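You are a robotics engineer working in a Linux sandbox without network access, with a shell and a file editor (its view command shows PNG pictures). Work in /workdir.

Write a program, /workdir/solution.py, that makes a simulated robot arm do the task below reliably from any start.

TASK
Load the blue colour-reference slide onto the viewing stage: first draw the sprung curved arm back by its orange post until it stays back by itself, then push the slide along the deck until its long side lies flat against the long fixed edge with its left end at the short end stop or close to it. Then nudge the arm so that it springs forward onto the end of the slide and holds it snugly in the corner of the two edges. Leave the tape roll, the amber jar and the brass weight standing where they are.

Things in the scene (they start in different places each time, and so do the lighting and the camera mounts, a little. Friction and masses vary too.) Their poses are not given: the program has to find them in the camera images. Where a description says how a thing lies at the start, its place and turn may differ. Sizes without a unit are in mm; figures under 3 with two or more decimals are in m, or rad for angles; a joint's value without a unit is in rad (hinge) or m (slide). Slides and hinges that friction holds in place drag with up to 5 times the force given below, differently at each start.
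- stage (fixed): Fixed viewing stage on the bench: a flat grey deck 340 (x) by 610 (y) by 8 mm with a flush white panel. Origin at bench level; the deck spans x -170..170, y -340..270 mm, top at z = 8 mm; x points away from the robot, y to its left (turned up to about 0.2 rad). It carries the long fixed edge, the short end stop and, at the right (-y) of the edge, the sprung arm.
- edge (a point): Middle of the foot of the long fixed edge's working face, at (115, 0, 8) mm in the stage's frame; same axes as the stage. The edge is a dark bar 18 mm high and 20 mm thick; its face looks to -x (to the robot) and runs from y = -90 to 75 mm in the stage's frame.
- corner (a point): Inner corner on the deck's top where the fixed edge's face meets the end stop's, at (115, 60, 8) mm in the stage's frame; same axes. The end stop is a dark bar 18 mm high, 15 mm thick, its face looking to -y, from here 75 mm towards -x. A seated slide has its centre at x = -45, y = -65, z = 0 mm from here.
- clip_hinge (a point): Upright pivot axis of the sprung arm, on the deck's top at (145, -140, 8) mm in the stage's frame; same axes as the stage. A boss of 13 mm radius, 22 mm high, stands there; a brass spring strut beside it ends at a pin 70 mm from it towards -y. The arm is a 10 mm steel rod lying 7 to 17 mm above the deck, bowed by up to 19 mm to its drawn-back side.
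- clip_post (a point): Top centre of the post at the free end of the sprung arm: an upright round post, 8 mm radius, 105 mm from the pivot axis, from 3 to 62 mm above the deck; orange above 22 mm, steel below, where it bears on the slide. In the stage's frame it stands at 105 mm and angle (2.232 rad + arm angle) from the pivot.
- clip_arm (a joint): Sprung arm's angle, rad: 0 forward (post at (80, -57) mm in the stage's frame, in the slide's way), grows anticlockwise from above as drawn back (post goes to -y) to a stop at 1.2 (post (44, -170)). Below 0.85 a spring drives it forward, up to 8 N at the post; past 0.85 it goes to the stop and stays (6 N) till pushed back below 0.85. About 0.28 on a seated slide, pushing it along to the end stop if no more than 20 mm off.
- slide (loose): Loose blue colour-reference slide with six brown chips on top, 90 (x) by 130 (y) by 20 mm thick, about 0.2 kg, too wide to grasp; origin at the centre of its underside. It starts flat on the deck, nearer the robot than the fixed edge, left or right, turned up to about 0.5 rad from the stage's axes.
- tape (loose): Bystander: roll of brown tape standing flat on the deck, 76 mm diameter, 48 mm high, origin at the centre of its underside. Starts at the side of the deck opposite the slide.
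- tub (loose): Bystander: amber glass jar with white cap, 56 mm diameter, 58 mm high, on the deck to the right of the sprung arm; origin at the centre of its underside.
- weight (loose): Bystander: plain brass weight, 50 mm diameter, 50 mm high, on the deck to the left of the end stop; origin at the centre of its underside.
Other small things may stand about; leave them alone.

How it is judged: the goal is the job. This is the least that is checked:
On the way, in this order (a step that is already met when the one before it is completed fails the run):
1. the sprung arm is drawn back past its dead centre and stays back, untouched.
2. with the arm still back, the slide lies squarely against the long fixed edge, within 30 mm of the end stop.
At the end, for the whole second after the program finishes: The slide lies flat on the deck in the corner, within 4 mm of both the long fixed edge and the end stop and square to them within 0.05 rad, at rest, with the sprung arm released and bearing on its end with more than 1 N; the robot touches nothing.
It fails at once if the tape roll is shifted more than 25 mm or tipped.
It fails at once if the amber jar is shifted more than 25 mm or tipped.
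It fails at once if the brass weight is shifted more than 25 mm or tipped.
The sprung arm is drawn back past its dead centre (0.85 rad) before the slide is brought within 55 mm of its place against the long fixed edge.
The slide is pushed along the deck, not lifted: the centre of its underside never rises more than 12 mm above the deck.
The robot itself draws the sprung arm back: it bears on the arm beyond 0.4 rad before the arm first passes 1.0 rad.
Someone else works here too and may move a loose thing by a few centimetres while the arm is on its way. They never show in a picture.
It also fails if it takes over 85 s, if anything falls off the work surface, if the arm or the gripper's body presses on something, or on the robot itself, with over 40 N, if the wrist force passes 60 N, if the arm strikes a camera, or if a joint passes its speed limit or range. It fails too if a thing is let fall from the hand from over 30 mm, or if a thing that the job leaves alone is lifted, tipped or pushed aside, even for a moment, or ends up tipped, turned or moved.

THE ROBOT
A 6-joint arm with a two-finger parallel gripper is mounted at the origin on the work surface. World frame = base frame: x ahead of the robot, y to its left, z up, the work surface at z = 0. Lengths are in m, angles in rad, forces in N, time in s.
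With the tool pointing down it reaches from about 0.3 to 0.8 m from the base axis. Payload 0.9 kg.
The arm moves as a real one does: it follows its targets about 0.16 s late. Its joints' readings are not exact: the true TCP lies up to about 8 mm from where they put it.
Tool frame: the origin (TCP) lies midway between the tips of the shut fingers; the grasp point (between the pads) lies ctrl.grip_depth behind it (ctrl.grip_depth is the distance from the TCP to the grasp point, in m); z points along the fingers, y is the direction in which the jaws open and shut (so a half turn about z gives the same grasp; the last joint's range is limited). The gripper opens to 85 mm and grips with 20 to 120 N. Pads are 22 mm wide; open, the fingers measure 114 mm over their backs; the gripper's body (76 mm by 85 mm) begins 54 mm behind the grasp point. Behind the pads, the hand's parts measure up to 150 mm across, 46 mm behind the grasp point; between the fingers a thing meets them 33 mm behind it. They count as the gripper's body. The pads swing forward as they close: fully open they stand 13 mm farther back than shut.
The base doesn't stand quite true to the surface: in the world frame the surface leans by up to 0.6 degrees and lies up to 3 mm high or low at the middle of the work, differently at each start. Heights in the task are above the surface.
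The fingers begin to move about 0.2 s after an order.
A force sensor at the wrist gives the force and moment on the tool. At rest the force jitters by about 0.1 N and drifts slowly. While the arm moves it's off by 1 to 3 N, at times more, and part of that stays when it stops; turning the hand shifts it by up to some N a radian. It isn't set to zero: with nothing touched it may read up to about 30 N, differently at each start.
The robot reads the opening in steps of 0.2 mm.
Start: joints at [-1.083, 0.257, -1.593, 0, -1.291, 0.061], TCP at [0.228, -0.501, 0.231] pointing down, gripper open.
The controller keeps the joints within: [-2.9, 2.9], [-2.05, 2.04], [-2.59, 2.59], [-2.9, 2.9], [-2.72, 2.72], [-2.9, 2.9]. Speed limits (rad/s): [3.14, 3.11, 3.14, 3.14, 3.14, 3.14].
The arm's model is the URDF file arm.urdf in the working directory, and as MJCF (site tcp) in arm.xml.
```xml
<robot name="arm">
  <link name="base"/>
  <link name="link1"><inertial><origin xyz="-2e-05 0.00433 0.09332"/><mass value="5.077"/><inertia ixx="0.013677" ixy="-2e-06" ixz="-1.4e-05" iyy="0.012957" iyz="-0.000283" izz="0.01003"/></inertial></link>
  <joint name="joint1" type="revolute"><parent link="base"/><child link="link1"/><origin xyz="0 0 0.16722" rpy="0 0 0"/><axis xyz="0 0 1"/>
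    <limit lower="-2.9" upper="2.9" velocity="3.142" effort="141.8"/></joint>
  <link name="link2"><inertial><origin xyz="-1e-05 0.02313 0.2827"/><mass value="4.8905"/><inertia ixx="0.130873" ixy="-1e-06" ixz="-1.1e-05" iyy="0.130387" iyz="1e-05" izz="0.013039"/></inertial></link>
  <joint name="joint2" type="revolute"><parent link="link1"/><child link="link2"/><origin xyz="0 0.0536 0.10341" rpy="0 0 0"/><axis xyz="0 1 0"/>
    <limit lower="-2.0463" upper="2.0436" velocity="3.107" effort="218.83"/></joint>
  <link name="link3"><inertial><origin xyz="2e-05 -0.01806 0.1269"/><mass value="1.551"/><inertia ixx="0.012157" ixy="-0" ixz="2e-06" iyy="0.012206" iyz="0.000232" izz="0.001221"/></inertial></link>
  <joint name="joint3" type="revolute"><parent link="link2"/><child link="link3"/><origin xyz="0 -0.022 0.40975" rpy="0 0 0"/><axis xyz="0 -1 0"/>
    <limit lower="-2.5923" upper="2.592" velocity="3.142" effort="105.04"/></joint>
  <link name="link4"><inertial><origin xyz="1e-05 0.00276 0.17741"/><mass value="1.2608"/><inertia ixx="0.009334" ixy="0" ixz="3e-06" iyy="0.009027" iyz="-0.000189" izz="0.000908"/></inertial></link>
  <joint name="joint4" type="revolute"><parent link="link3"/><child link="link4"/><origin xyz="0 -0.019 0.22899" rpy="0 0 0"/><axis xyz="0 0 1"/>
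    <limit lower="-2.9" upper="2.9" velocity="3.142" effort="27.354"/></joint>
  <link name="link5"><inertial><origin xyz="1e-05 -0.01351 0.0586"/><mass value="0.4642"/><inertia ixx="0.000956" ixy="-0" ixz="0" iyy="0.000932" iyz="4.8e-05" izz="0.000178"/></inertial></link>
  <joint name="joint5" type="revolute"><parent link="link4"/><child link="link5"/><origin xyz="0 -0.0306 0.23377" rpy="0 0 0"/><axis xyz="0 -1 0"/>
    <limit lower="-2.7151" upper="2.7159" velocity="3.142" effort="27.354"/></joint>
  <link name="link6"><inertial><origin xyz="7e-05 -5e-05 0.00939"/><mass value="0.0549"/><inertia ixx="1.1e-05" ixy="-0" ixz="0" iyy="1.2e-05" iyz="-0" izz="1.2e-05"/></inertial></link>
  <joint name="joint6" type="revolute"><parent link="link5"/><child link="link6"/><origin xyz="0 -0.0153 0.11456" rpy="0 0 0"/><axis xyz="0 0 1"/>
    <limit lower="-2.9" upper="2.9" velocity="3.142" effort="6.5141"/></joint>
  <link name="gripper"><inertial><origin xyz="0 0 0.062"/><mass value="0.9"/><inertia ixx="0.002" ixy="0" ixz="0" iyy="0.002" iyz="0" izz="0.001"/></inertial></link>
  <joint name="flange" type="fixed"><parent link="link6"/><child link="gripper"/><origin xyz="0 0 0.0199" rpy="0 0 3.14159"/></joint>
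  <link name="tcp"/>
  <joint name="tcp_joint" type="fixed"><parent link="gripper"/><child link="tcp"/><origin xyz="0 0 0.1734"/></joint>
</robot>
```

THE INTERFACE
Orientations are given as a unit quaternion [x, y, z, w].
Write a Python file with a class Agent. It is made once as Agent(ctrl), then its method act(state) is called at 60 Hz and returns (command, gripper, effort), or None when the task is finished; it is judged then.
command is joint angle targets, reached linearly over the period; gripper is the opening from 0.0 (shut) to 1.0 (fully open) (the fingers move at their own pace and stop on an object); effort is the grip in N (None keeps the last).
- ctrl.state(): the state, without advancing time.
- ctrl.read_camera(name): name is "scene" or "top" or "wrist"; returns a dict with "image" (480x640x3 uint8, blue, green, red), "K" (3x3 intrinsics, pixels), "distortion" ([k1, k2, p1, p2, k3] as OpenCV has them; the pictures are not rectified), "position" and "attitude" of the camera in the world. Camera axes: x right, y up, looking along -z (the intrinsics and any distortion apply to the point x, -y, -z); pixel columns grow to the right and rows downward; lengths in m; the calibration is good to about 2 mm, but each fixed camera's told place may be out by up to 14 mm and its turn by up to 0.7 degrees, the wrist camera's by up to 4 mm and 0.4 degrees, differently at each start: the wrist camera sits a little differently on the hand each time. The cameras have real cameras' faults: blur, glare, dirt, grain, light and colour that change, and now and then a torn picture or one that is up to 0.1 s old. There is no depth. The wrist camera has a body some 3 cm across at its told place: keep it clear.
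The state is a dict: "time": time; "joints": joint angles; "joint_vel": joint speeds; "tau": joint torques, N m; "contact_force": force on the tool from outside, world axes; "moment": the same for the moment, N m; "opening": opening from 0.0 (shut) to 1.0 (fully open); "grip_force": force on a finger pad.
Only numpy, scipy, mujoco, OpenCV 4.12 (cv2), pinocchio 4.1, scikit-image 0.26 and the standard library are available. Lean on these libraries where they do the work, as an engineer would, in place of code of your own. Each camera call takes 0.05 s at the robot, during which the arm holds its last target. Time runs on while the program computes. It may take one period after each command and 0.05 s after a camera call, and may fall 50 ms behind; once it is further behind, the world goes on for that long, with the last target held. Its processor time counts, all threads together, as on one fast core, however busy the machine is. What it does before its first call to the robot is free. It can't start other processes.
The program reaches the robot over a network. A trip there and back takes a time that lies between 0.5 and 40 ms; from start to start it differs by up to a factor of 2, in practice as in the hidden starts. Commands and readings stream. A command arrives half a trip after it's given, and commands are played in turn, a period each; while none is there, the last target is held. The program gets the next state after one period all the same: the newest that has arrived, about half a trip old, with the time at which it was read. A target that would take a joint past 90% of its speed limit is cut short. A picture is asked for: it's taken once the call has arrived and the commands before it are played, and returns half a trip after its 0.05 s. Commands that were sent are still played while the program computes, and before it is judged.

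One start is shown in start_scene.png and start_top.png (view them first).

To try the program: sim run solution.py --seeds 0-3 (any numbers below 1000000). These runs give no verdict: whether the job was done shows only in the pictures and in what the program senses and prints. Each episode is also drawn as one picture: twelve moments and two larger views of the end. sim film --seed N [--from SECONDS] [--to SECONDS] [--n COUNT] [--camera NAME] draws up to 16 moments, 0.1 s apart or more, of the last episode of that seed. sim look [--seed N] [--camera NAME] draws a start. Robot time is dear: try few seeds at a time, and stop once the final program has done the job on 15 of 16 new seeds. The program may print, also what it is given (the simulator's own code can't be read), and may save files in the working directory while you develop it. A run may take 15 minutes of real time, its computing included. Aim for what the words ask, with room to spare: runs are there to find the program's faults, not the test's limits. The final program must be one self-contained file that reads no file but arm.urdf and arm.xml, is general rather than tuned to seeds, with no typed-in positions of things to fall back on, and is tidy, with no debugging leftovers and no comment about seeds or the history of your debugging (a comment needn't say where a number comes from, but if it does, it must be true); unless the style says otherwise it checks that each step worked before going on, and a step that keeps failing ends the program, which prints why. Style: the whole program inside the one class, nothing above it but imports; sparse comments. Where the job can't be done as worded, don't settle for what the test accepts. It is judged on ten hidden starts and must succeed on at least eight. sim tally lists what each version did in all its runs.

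View /workdir/start_scene.png

View /workdir/start_top.png

```bash
cd /workdir; ls -la; cat arm.xml; sim --help; sim run --help; nproc
```

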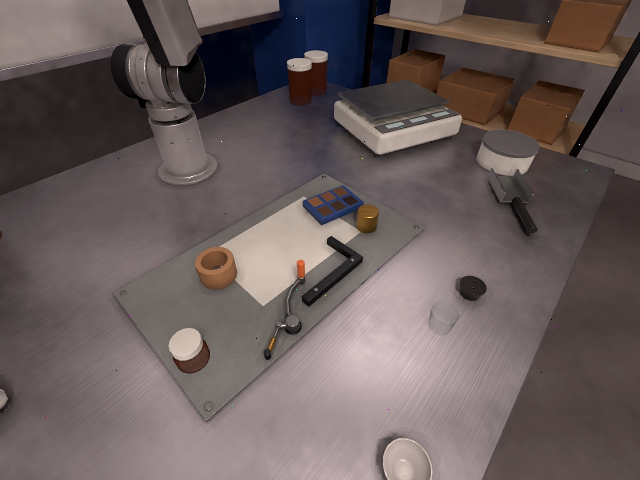

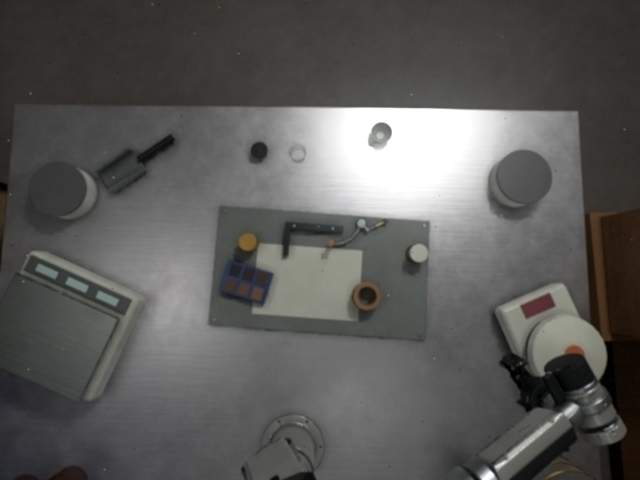

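```text
total 652
drwxr-xr-x  3 agent agent   4096 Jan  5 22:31 .
drwxr-xr-x 23 root  root    4096 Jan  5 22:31 ..
-rw-r--r--  1 agent agent   3042 Jan  1  1970 arm.urdf
-rw-r--r--  1 agent agent   2078 Jan  1  1970 arm.xml
drwxr-xr-x  2 agent agent   4096 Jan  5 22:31 pics
-rw-r--r--  1 agent agent 328885 Jan  1  1970 start_scene.png
-rw-r--r--  1 agent agent 315123 Jan  1  1970 start_top.png
<mujoco model="arm">
  <compiler angle="radian" eulerseq="XYZ"/>
  <worldbody>
    <body name="link1" pos="0 0 0.16722" euler="0 0 0">
      <joint name="joint1" axis="0 0 1" range="-2.9 2.9" armature="4.07"/>
      <inertial pos="-2e-05 0.00433 0.09332" mass="5.077" fullinertia="0.013677 0.012957 0.01003 -2e-06 -1.4e-05 -0.000283"/>
      <body name="link2" pos="0 0.0536 0.10341" euler="0 0 0">
        <joint name="joint2" axis="0 1 0" range="-2.0463 2.0436" armature="6.88"/>
        <inertial pos="-1e-05 0.02313 0.2827" mass="4.8905" fullinertia="0.130873 0.130387 0.013039 -1e-06 -1.1e-05 1e-05"/>
        <body name="link3" pos="0 -0.022 0.40975" euler="0 0 0">
          <joint name="joint3" axis="0 -1 0" range="-2.5923 2.592" armature="1.45"/>
          <inertial pos="2e-05 -0.01806 0.1269" mass="1.551" fullinertia="0.012157 0.012206 0.001221 -0 2e-06 0.000232"/>
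          <body name="link4" pos="0 -0.019 0.22899" euler="0 0 0">
            <joint name="joint4" axis="0 0 1" range="-2.9 2.9" armature="0.148"/>
            <inertial pos="1e-05 0.00276 0.17741" mass="1.2608" fullinertia="0.009334 0.009027 0.000908 0 3e-06 -0.000189"/>
            <body name="link5" pos="0 -0.0306 0.23377" euler="0 0 0">
              <joint name="joint5" axis="0 -1 0" range="-2.7151 2.7159" armature="0.147"/>
              <inertial pos="1e-05 -0.01351 0.0586" mass="0.4642" fullinertia="0.000956 0.000932 0.000178 -0 0 4.8e-05"/>
              <body name="link6" pos="0 -0.0153 0.11456" euler="0 0 0">
                <joint name="joint6" axis="0 0 1" range="-2.9 2.9" armature="0.0121"/>
                <inertial pos="7e-05 -5e-05 0.00939" mass="0.0549" fullinertia="1.1e-05 1.2e-05 1.2e-05 -0 0 -0"/>
                <body name="gripper" pos="0 0 0.0199" euler="0 0 3.14159">
                  <inertial pos="0 0 0.062" mass="0.9" diaginertia="0.002 0.002 0.001"/>
                  <site name="tcp" pos="0 0 0.1734"/>
                </body>
              </body>
            </body>
          </body>
        </body>
      </body>
    </body>
  </worldbody>
</mujoco>usage: sim [-h] {run,look,film,tally} ...

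positional arguments:
  {run,look,film,tally}

options:
  -h, --help            show this help message and exit
usage: sim run [-h] [--seeds SEEDS] [--film] program

positional arguments:
  program

options:
  -h, --help     show this help message and exit
  --seeds SEEDS
  --film
4
```

```bash
cd /workdir; sim look --help; sim film --help; mkdir -p d; cat > probe.py <<'E'
import numpy as np, pickle, os, time
class Agent:
    def __init__(s, c):
        s.c=c
    def act(s, st):
        d={n:s.c.read_camera(n) for n in ("scene","top","wrist")}
        d['st']=st
        print(st, s.c.grip_depth)
        for n in ("scene","top","wrist"): print(n,{k:np.round(v,4).tolist() for k,v in d[n].items() if k!='image'})
        pickle.dump(d,open('d/p%d.pkl'%int(abs(d['top']['position'][0])*1e6),'wb'))
        return None
E
time sim run probe.py --seeds 0-7; ls d pics
```

```text
usage: sim look [-h] [--seed SEED] [--camera CAMERA]

options:
  -h, --help       show this help message and exit
  --seed SEED
  --camera CAMERA
usage: sim film [-h] [--seed SEED] [--from START] [--to STOP] [--n N]
                [--camera CAMERA]

options:
  -h, --help       show this help message and exit
  --seed SEED
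  --from START
  --to STOP
  --n N
  --camera CAMERA
seed 0: ran (1.46 s)
  peaks (forces smoothed over 0.04 s; joint_speed as a share of its limit): {'wrist_N': 0.02, 'joint_speed': 0.0}
  printed:
    {'time': 0.0, 'joints': array([-1.08340328e+00,  2.57647906e-01, -1.59396108e+00,  6.96430211e-05,
           -1.29110395e+00,  6.05871931e-02]), 'joint_vel': array([ 0.00088484, -0.00038897, -0.00119073, -0.00037874, -0.00081746,
            0.00012064]), 'tau': array([-4.16894846e-02, -2.58939459e+01,  1.29546827e+01, -5.97370237e-01,
            2.14231440e-02,  1.28976719e-02]), 'contact_force': array([ 2.96672446,  5.73294153, -9.60464769]), 'moment': array([ 0.18285156, -0.00609209,  0.05380394]), 'grip_force': 0.0, 'opening': 1.0001990632318503} 0.0187
    scene {'K': [[336.7111, 0.0, 319.5], [0.0, 336.7111, 239.5], [0.0, 0.0, 1.0]], 'distortion': [0.003, -0.0001, 0.0, 0.0, 0.0], 'position': [0.8556, -0.4014, 0.5775], 'attitude': [0.3412, 0.1246, 0.3265, 0.8726]}
    top {'K': [[422.92, 0.0, 319.5], [0.0, 422.92, 239.5], [0.0, 0.0, 1.0]], 'distortion': [-0.05, 0.06, 0.0, 0.0, 0.0], 'position': [0.4563, -0.0642, 1.2112], 'attitude': [-0.037, 0.0345, 0.7109, -0.7015]}
    wrist {'K': [[268.5133, 0.0, 319.5], [0.0, 268.5133, 239.5], [0.0, 0.0, 1.0]], 'distortion': [0.0, 0.0, 0.0, 0.0, 0.0], 'position': [0.2415, -0.5788, 0.3736], 'attitude': [0.0326, -0.1497, 0.9657, -0.2096]}
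seed 1: ran (1.46 s)
  peaks (forces smoothed over 0.04 s; joint_speed as a share of its limit): {'wrist_N': 0.02, 'joint_speed': 0.0}
  printed:
    {'time': 0.0, 'joints': array([-1.08340292e+00,  2.57656011e-01, -1.59396951e+00,  6.13677038e-05,
           -1.29110208e+00,  6.06029830e-02]), 'joint_vel': array([-0.0003064 ,  0.00028975, -0.00078642, -0.00017644,  0.00100041,
            0.00112064]), 'tau': array([  0.17833098, -20.3726285 ,  12.96222081,  -0.57308875,
             0.05459341,   0.02996598]), 'contact_force': array([ 0.86226602, -5.44335123, -2.47609393]), 'moment': array([0.02272883, 0.00743171, 0.00516626]), 'grip_force': 0.0, 'opening': 1.0001990632318503} 0.0187
    scene {'K': [[336.7111, 0.0, 319.5], [0.0, 336.7111, 239.5], [0.0, 0.0, 1.0]], 'distortion': [0.003, -0.0001, 0.0, 0.0, 0.0], 'position': [0.8662, -0.417, 0.5284], 'attitude': [0.3682, 0.1299, 0.3103, 0.8668]}
    top {'K': [[422.92, 0.0, 319.5], [0.0, 422.92, 239.5], [0.0, 0.0, 1.0]], 'distortion': [-0.05, 0.06, 0.0, 0.0, 0.0], 'position': [0.4388, -0.0432, 1.2242], 'attitude': [-0.0388, 0.0342, 0.7133, -0.699]}
    wrist {'K': [[268.5133, 0.0, 319.5], [0.0, 268.5133, 239.5], [0.0, 0.0, 1.0]], 'distortion': [0.0, 0.0, 0.0, 0.0, 0.0], 'position': [0.2415, -0.5788, 0.3736], 'attitude': [0.0326, -0.1497, 0.9657, -0.2096]}
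seed 2: ran (1.47 s)
  peaks (forces smoothed over 0.04 s; joint_speed as a share of its limit): {'wrist_N': 0.04, 'joint_speed': 0.0}
  printed:
    {'time': 0.0, 'joints': array([-1.08338805e+00,  2.57653321e-01, -1.59396600e+00,  6.95496430e-05,
           -1.29110869e+00,  6.06077687e-02]), 'joint_vel': array([-5.85107512e-04, -6.43843036e-04,  1.24959423e-03,  2.78335810e-04,
           -7.10197910e-05, -1.18915122e-03]), 'tau': array([-9.09458826e-02, -2.59543122e+01,  1.29554760e+01, -6.02563297e-01,
            2.49493599e-02, -2.31600910e-02]), 'contact_force': array([-0.22153809, -2.09236755, -8.23658648]), 'moment': array([ 0.05660239, -0.12075944,  0.03048282]), 'grip_force': 0.0, 'opening': 1.0001990632318503} 0.0187
    scene {'K': [[336.7111, 0.0, 319.5], [0.0, 336.7111, 239.5], [0.0, 0.0, 1.0]], 'distortion': [0.003, -0.0001, 0.0, 0.0, 0.0], 'position': [0.8713, -0.3894, 0.5523], 'attitude': [0.3364, 0.1328, 0.3348, 0.8701]}
    top {'K': [[422.92, 0.0, 319.5], [0.0, 422.92, 239.5], [0.0, 0.0, 1.0]], 'distortion': [-0.05, 0.06, 0.0, 0.0, 0.0], 'position': [0.445, -0.0393, 1.2369], 'attitude': [0.0337, -0.0454, -0.7009, 0.711]}
    wrist {'K': [[268.5133, 0.0, 319.5], [0.0, 268.5133, 239.5], [0.0, 0.0, 1.0]], 'distortion': [0.0, 0.0, 0.0, 0.0, 0.0], 'position': [0.2415, -0.5788, 0.3736], 'attitude': [0.0326, -0.1497, 0.9657, -0.2096]}
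seed 3: ran (1.46 s)
  peaks (forces smoothed over 0.04 s; joint_speed as a share of its limit): {'wrist_N': 0.08, 'joint_speed': 0.0}
  printed:
    {'time': 0.0, 'joints': array([-1.08339129e+00,  2.57656134e-01, -1.59395410e+00,  7.00991467e-05,
           -1.29109239e+00,  6.05997886e-02]), 'joint_vel': array([-0.00076159,  0.00052868,  0.00011422,  0.00042481, -0.00102008,
           -0.00108321]), 'tau': array([-1.96620171e-01, -2.62268494e+01,  1.67747461e+01, -5.75496874e-01,
            2.54346979e-02, -4.60643916e-03]), 'contact_force': array([ 2.69928271, -0.0200626 ,  0.23409158]), 'moment': array([-0.00931779, -0.03367362,  0.0273556 ]), 'grip_force': 0.0, 'opening': 1.0001990632318503} 0.0187
    scene {'K': [[336.7111, 0.0, 319.5], [0.0, 336.7111, 239.5], [0.0, 0.0, 1.0]], 'distortion': [0.003, -0.0001, 0.0, 0.0, 0.0], 'position': [0.8686, -0.4008, 0.5563], 'attitude': [0.3366, 0.1259, 0.3332, 0.8717]}
    top {'K': [[422.92, 0.0, 319.5], [0.0, 422.92, 239.5], [0.0, 0.0, 1.0]], 'distortion': [-0.05, 0.06, 0.0, 0.0, 0.0], 'position': [0.447, -0.0506, 1.2334], 'attitude': [0.0332, -0.0279, -0.6981, 0.7147]}
    wrist {'K': [[268.5133, 0.0, 319.5], [0.0, 268.5133, 239.5], [0.0, 0.0, 1.0]], 'distortion': [0.0, 0.0, 0.0, 0.0, 0.0], 'position': [0.2415, -0.5788, 0.3736], 'attitude': [0.0326, -0.1497, 0.9657, -0.2096]}
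seed 4: ran (1.46 s)
  peaks (forces smoothed over 0.04 s; joint_speed as a share of its limit): {'wrist_N': 0.02, 'joint_speed': 0.0}
  printed:
    {'time': 0.0, 'joints': array([-1.08340092e+00,  2.57655545e-01, -1.59396720e+00,  7.10682930e-05,
           -1.29109998e+00,  6.05991891e-02]), 'joint_vel': array([-0.00010724,  0.00038629, -0.00110037, -0.00063062, -0.00041187,
           -0.00012195]), 'tau': array([ 1.42071577e-01, -2.61038967e+01,  1.29262561e+01, -5.68359790e-01,
           -1.11864986e-02, -1.75575708e-02]), 'contact_force': array([-6.70746294, -0.55262132, -2.03372221]), 'moment': array([-0.02706431,  0.18304042,  0.05418433]), 'grip_force': 0.0, 'opening': 1.0001990632318503} 0.0187
    scene {'K': [[336.7111, 0.0, 319.5], [0.0, 336.7111, 239.5], [0.0, 0.0, 1.0]], 'distortion': [0.003, -0.0001, 0.0, 0.0, 0.0], 'position': [0.8741, -0.3756, 0.5647], 'attitude': [0.3513, 0.1469, 0.3355, 0.8616]}
    top {'K': [[422.92, 0.0, 319.5], [0.0, 422.92, 239.5], [0.0, 0.0, 1.0]], 'distortion': [-0.05, 0.06, 0.0, 0.0, 0.0], 'position': [0.4386, -0.056, 1.2269], 'attitude': [0.0433, -0.0332, -0.704, 0.7081]}
    wrist {'K': [[268.5133, 0.0, 319.5], [0.0, 268.5133, 239.5], [0.0, 0.0, 1.0]], 'distortion': [0.0, 0.0, 0.0, 0.0, 0.0], 'position': [0.2415, -0.5788, 0.3736], 'attitude': [0.0326, -0.1497, 0.9657, -0.2096]}
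seed 5: ran (1.46 s)
  peaks (forces smoothed over 0.04 s; joint_speed as a share of its limit): {'wrist_N': 0.01, 'joint_speed': 0.0}
  printed:
    {'time': 0.0, 'joints': array([-1.08339341e+00,  2.57645766e-01, -1.59396916e+00,  5.97364114e-05,
           -1.29110043e+00,  6.05920124e-02]), 'joint_vel': array([ 1.35648560e-04,  1.30404165e-03, -7.82547078e-04, -1.56245575e-03,
            3.01904056e-04, -6.13568141e-05]), 'tau': array([-8.36693699e-02, -2.59664952e+01,  1.29279201e+01, -5.73571202e-01,
           -7.75281732e-03,  1.49542845e-02]), 'contact_force': array([ 1.32473693, -6.74776191, -1.31474674]), 'moment': array([-0.47006728, -0.05681317, -0.19149814]), 'grip_force': 0.0, 'opening': 1.0001990632318503} 0.0187
    scene {'K': [[336.7111, 0.0, 319.5], [0.0, 336.7111, 239.5], [0.0, 0.0, 1.0]], 'distortion': [0.003, -0.0001, 0.0, 0.0, 0.0], 'position': [0.8658, -0.4101, 0.5554], 'attitude': [0.3516, 0.121, 0.3207, 0.8712]}
    top {'K': [[422.92, 0.0, 319.5], [0.0, 422.92, 239.5], [0.0, 0.0, 1.0]], 'distortion': [-0.05, 0.06, 0.0, 0.0, 0.0], 'position': [0.443, -0.0451, 1.2125], 'attitude': [-0.0313, 0.0382, 0.7137, -0.6987]}
    wrist {'K': [[268.5133, 0.0, 319.5], [0.0, 268.5133, 239.5], [0.0, 0.0, 1.0]], 'distortion': [0.0, 0.0, 0.0, 0.0, 0.0], 'position': [0.2415, -0.5788, 0.3736], 'attitude': [0.0326, -0.1497, 0.9657, -0.2096]}
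seed 6: ran (1.46 s)
  peaks (forces smoothed over 0.04 s; joint_speed as a share of its limit): {'wrist_N': 0.07, 'joint_speed': 0.0}
  printed:
    {'time': 0.0, 'joints': array([-1.08340791e+00,  2.57646458e-01, -1.59395219e+00,  6.39969388e-05,
           -1.29111062e+00,  6.06068247e-02]), 'joint_vel': array([-0.0008218 ,  0.00110364,  0.00070673, -0.00112432, -0.00157769,
            0.00065968]), 'tau': array([ 1.06621581e-01, -2.59984113e+01,  1.68209299e+01, -5.39855399e-01,
            5.48737354e-02,  1.43861072e-02]), 'contact_force': array([-3.00534471,  7.61930698,  0.85072176]), 'moment': array([ 0.23656339,  0.11198989, -0.23116811]), 'grip_force': 0.0, 'opening': 1.0001990632318503} 0.0187
    scene {'K': [[336.7111, 0.0, 319.5], [0.0, 336.7111, 239.5], [0.0, 0.0, 1.0]], 'distortion': [0.003, -0.0001, 0.0, 0.0, 0.0], 'position': [0.8631, -0.3982, 0.5679], 'attitude': [0.3503, 0.127, 0.319, 0.8714]}
    top {'K': [[422.92, 0.0, 319.5], [0.0, 422.92, 239.5], [0.0, 0.0, 1.0]], 'distortion': [-0.05, 0.06, 0.0, 0.0, 0.0], 'position': [0.4751, -0.0608, 1.2244], 'attitude': [0.0272, -0.0304, -0.7008, 0.7122]}
    wrist {'K': [[268.5133, 0.0, 319.5], [0.0, 268.5133, 239.5], [0.0, 0.0, 1.0]], 'distortion': [0.0, 0.0, 0.0, 0.0, 0.0], 'position': [0.2415, -0.5788, 0.3737], 'attitude': [0.0326, -0.1497, 0.9657, -0.2096]}
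seed 7: ran (1.46 s)
  peaks (forces smoothed over 0.04 s; joint_speed as a share of its limit): {'wrist_N': 0.07, 'joint_speed': 0.0}
  printed:
    {'time': 0.0, 'joints': array([-1.08339842e+00,  2.57653805e-01, -1.59395410e+00,  5.81414020e-05,
           -1.29110097e+00,  6.05937702e-02]), 'joint_vel': array([-6.25872337e-04, -5.27738603e-06, -3.07772623e-04,  2.75648668e-04,
            1.56829675e-03, -8.28445850e-04]), 'tau': array([-1.58329510e-01, -2.59567909e+01,  1.68007637e+01, -5.34961880e-01,
           -3.01597534e-04, -4.47221543e-02]), 'contact_force': array([ 1.59937445, -5.35299028,  0.59641929]), 'moment': array([-0.11698341, -0.0467595 , -0.06474062]), 'grip_force': 0.0, 'opening': 1.0001990632318503} 0.0187
    scene {'K': [[336.7111, 0.0, 319.5], [0.0, 336.7111, 239.5], [0.0, 0.0, 1.0]], 'distortion': [0.003, -0.0001, 0.0, 0.0, 0.0], 'position': [0.8451, -0.4131, 0.5326], 'attitude': [0.3538, 0.1278, 0.2973, 0.8776]}
    top {'K': [[422.92, 0.0, 319.5], [0.0, 422.92, 239.5], [0.0, 0.0, 1.0]], 'distortion': [-0.05, 0.06, 0.0, 0.0, 0.0], 'position': [0.4178, -0.0673, 1.21], 'attitude': [0.0529, -0.0365, -0.6942, 0.7169]}
    wrist {'K': [[268.5133, 0.0, 319.5], [0.0, 268.5133, 239.5], [0.0, 0.0, 1.0]], 'distortion': [0.0, 0.0, 0.0, 0.0, 0.0], 'position': [0.2415, -0.5788, 0.3737], 'attitude': [0.0326, -0.1497, 0.9657, -0.2096]}
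8 run
d:
p417810.pkl
p438590.pkl
p438830.pkl
p443023.pkl
p444960.pkl
p446977.pkl
p456303.pkl
p475146.pkl

pics:

real	0m14.349s
user	0m0.030s
sys	0m0.009s
```

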